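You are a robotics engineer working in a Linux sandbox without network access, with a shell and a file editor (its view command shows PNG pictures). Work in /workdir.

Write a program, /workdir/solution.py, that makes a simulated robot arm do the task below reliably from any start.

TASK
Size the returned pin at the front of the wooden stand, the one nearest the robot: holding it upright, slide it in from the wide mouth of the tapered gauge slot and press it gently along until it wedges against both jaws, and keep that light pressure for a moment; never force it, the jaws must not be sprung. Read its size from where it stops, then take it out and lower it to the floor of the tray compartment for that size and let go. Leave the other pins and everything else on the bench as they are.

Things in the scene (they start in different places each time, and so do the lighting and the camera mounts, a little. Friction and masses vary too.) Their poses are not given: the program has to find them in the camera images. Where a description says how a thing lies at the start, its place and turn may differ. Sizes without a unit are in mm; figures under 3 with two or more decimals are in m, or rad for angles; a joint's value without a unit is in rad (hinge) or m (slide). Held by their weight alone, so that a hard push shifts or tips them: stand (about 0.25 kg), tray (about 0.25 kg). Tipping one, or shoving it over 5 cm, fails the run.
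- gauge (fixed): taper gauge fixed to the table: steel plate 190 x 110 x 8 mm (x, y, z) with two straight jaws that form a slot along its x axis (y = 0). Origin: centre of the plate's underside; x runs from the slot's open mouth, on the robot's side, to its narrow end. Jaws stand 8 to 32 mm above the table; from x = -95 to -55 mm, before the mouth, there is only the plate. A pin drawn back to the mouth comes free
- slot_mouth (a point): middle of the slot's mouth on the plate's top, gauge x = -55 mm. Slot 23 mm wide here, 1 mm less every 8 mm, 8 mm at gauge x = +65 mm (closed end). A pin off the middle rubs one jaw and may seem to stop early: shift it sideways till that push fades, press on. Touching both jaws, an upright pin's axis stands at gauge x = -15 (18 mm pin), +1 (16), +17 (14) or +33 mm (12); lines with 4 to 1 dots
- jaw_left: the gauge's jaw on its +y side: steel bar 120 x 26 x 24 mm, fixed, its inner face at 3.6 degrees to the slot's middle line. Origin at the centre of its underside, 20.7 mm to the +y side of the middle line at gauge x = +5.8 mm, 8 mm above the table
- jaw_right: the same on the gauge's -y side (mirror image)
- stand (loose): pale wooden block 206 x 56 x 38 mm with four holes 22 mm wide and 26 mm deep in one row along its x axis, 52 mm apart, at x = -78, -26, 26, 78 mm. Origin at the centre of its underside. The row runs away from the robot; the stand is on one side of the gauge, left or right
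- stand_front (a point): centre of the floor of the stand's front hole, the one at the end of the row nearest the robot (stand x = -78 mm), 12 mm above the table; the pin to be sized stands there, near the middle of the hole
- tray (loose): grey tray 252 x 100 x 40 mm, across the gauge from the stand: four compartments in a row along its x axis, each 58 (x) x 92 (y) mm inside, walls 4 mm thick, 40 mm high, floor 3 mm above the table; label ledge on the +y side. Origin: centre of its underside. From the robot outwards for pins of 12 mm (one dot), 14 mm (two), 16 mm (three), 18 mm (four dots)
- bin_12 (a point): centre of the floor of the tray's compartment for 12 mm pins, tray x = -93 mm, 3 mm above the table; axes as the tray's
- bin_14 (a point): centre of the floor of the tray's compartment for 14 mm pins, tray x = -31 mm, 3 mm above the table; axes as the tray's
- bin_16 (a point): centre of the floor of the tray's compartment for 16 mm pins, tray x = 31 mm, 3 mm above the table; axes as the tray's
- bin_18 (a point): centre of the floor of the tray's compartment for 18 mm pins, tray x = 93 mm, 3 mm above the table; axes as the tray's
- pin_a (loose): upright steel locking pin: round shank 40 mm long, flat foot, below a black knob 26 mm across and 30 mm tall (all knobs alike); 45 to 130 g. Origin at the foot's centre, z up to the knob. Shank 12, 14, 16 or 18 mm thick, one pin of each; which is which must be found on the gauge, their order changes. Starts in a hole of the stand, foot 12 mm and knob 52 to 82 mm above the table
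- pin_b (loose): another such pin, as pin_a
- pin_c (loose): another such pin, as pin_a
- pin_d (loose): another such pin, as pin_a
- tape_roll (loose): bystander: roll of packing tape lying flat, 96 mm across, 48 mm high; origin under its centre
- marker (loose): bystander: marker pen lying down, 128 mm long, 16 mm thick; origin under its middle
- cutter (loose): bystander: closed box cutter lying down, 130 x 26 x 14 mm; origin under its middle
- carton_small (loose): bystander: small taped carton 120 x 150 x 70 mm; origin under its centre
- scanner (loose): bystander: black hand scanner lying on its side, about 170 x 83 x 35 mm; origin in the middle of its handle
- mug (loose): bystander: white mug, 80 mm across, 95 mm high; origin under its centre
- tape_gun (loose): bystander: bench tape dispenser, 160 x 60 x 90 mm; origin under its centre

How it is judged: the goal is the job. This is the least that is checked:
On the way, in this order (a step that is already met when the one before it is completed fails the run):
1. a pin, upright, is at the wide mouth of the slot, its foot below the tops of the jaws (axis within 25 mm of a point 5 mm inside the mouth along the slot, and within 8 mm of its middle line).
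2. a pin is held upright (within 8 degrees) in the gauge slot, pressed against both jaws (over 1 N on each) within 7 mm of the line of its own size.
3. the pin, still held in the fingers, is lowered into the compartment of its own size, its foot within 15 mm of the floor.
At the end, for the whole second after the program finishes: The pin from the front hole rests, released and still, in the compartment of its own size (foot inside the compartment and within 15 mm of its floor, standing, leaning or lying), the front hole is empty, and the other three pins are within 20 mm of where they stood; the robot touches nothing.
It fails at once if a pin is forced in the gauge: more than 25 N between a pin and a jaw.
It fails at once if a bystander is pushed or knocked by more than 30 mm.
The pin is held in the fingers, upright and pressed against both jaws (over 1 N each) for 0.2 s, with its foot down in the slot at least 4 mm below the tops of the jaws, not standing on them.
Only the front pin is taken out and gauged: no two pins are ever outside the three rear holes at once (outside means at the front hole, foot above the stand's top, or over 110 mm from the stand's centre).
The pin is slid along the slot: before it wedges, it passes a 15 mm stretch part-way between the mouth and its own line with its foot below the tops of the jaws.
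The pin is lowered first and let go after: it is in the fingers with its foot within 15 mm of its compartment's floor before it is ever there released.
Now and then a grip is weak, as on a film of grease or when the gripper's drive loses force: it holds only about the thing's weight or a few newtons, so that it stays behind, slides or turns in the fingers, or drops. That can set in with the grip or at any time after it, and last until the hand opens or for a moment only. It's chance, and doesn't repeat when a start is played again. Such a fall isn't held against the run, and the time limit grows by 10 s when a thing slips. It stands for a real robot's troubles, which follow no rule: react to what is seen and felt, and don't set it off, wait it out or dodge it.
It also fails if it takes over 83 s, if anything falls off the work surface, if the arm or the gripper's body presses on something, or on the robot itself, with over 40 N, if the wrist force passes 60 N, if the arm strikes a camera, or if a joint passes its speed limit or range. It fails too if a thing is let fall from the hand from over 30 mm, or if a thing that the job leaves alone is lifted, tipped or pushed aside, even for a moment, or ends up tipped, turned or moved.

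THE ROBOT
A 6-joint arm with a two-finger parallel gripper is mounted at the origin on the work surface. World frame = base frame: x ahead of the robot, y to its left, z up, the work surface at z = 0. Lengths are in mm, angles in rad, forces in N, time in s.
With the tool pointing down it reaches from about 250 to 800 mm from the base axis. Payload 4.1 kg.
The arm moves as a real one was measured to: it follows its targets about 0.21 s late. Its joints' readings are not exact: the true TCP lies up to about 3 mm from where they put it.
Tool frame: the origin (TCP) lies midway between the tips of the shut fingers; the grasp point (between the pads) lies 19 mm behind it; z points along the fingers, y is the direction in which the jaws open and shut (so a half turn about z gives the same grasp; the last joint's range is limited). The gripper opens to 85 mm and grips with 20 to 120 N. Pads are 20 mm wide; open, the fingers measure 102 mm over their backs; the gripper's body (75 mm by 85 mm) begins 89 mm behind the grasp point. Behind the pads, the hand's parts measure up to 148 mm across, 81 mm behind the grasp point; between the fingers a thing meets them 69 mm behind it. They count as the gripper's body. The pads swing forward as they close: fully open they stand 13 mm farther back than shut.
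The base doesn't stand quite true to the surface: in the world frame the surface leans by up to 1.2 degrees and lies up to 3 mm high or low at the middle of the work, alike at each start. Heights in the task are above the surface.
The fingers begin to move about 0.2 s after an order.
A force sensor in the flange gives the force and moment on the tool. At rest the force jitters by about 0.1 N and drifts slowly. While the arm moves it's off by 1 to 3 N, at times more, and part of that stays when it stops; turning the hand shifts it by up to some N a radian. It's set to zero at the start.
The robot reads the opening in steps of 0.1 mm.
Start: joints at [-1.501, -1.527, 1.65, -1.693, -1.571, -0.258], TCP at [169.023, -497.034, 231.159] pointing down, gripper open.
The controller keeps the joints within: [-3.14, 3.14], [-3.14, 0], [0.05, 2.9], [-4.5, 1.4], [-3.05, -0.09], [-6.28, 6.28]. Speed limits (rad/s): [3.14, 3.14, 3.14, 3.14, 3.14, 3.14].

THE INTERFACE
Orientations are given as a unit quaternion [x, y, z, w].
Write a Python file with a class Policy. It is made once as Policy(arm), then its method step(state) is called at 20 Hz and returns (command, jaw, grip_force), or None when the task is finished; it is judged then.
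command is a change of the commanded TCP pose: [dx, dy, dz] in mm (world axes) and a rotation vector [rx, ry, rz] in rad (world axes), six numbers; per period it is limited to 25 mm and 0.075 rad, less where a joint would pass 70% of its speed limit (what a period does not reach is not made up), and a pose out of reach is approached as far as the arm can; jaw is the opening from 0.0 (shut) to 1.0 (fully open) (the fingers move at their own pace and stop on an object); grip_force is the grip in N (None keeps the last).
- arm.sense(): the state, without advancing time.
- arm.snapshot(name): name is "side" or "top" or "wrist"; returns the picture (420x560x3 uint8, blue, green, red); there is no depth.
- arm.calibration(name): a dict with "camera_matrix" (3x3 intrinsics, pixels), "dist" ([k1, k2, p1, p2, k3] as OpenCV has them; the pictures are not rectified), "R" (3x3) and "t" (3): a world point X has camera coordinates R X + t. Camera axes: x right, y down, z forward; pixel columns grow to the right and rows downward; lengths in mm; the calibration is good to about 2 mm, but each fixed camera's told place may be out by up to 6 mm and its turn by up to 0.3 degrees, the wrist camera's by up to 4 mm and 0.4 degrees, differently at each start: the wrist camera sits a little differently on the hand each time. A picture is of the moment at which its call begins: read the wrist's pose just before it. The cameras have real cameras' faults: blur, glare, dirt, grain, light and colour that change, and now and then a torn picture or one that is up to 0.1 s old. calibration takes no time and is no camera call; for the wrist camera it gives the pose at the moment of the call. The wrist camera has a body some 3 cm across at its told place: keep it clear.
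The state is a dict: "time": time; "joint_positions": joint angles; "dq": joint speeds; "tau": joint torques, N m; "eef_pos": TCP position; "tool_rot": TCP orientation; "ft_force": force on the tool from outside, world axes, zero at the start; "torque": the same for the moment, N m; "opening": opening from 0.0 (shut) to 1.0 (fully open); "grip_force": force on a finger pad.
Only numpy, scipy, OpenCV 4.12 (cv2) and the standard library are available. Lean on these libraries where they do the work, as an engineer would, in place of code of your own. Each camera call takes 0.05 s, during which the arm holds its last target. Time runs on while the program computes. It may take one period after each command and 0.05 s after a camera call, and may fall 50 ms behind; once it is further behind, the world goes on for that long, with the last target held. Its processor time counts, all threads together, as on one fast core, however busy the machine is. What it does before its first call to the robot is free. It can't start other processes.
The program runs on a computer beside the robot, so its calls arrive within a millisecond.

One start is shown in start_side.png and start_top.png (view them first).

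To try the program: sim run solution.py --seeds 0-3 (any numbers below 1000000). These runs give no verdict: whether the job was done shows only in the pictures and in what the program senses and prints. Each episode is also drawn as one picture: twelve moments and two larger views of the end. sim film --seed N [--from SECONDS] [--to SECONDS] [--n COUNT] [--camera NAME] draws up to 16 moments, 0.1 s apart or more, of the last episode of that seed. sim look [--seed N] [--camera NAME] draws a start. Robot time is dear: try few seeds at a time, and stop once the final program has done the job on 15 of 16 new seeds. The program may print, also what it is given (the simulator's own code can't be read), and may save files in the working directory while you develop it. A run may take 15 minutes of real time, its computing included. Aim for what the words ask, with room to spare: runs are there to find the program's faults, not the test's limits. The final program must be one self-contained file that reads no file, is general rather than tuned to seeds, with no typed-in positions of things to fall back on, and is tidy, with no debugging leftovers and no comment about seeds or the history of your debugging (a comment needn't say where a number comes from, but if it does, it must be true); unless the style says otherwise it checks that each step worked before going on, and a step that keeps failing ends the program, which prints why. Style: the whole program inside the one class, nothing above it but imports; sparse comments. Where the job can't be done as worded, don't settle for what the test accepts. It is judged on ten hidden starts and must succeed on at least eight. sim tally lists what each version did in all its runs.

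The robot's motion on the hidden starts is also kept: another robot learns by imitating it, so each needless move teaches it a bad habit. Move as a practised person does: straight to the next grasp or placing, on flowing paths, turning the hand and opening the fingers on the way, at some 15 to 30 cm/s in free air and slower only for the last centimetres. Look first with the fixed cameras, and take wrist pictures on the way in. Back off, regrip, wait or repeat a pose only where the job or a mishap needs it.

View /workdir/start_side.png

View /workdir/start_top.png

```bash
cd /workdir; ls -la; sim --help; nproc; python3 -c "import cv2,scipy,sys;print(cv2.__version__,scipy.__version__,sys.version)"
```

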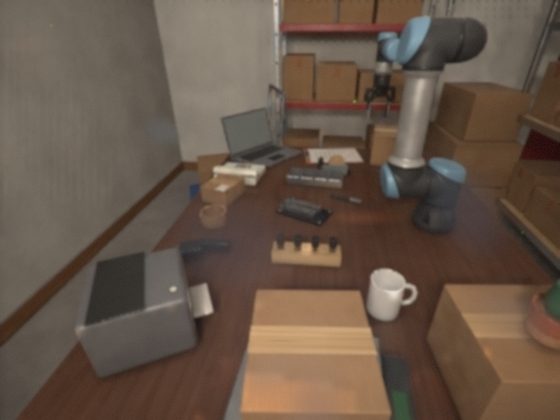

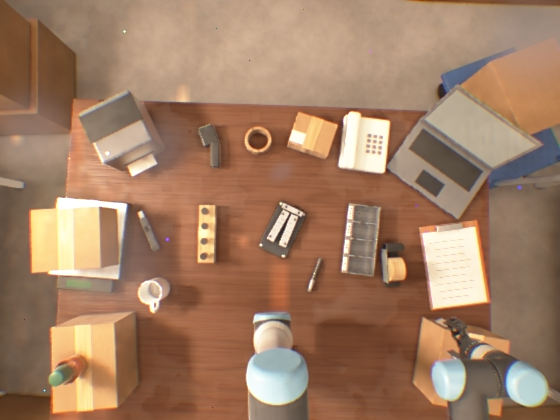

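```text
total 524
drwxr-xr-x  3 agent agent   4096 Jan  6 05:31 .
drwxr-xr-x 23 root  root    4096 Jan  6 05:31 ..
drwxr-xr-x  2 agent agent   4096 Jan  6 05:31 pics
-rw-r--r--  1 agent agent 269509 Jan  1  1970 start_side.png
-rw-r--r--  1 agent agent 252588 Jan  1  1970 start_top.png
usage: sim [-h] {run,look,film,tally} ...

positional arguments:
  {run,look,film,tally}

options:
  -h, --help            show this help message and exit
4
4.12.0 1.16.1 3.13.15 (main, Aug  5 2026, 12:25:43) [GCC 15.3.0]
```

```bash
cd /workdir; for c in run look film tally; do sim $c --help; done; sim tally; ls pics
```

```text
usage: sim run [-h] [--seeds SEEDS] [--film] program

positional arguments:
  program

options:
  -h, --help     show this help message and exit
  --seeds SEEDS
  --film
usage: sim look [-h] [--seed SEED] [--camera CAMERA]

options:
  -h, --help       show this help message and exit
  --seed SEED
  --camera CAMERA
usage: sim film [-h] [--seed SEED] [--from START] [--to STOP] [--n N]
                [--camera CAMERA]

options:
  -h, --help       show this help message and exit
  --seed SEED
  --from START
  --to STOP
  --n N
  --camera CAMERA
usage: sim tally [-h] [program]

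positional arguments:
  program

options:
  -h, --help  show this help message and exit
no runs yet
```

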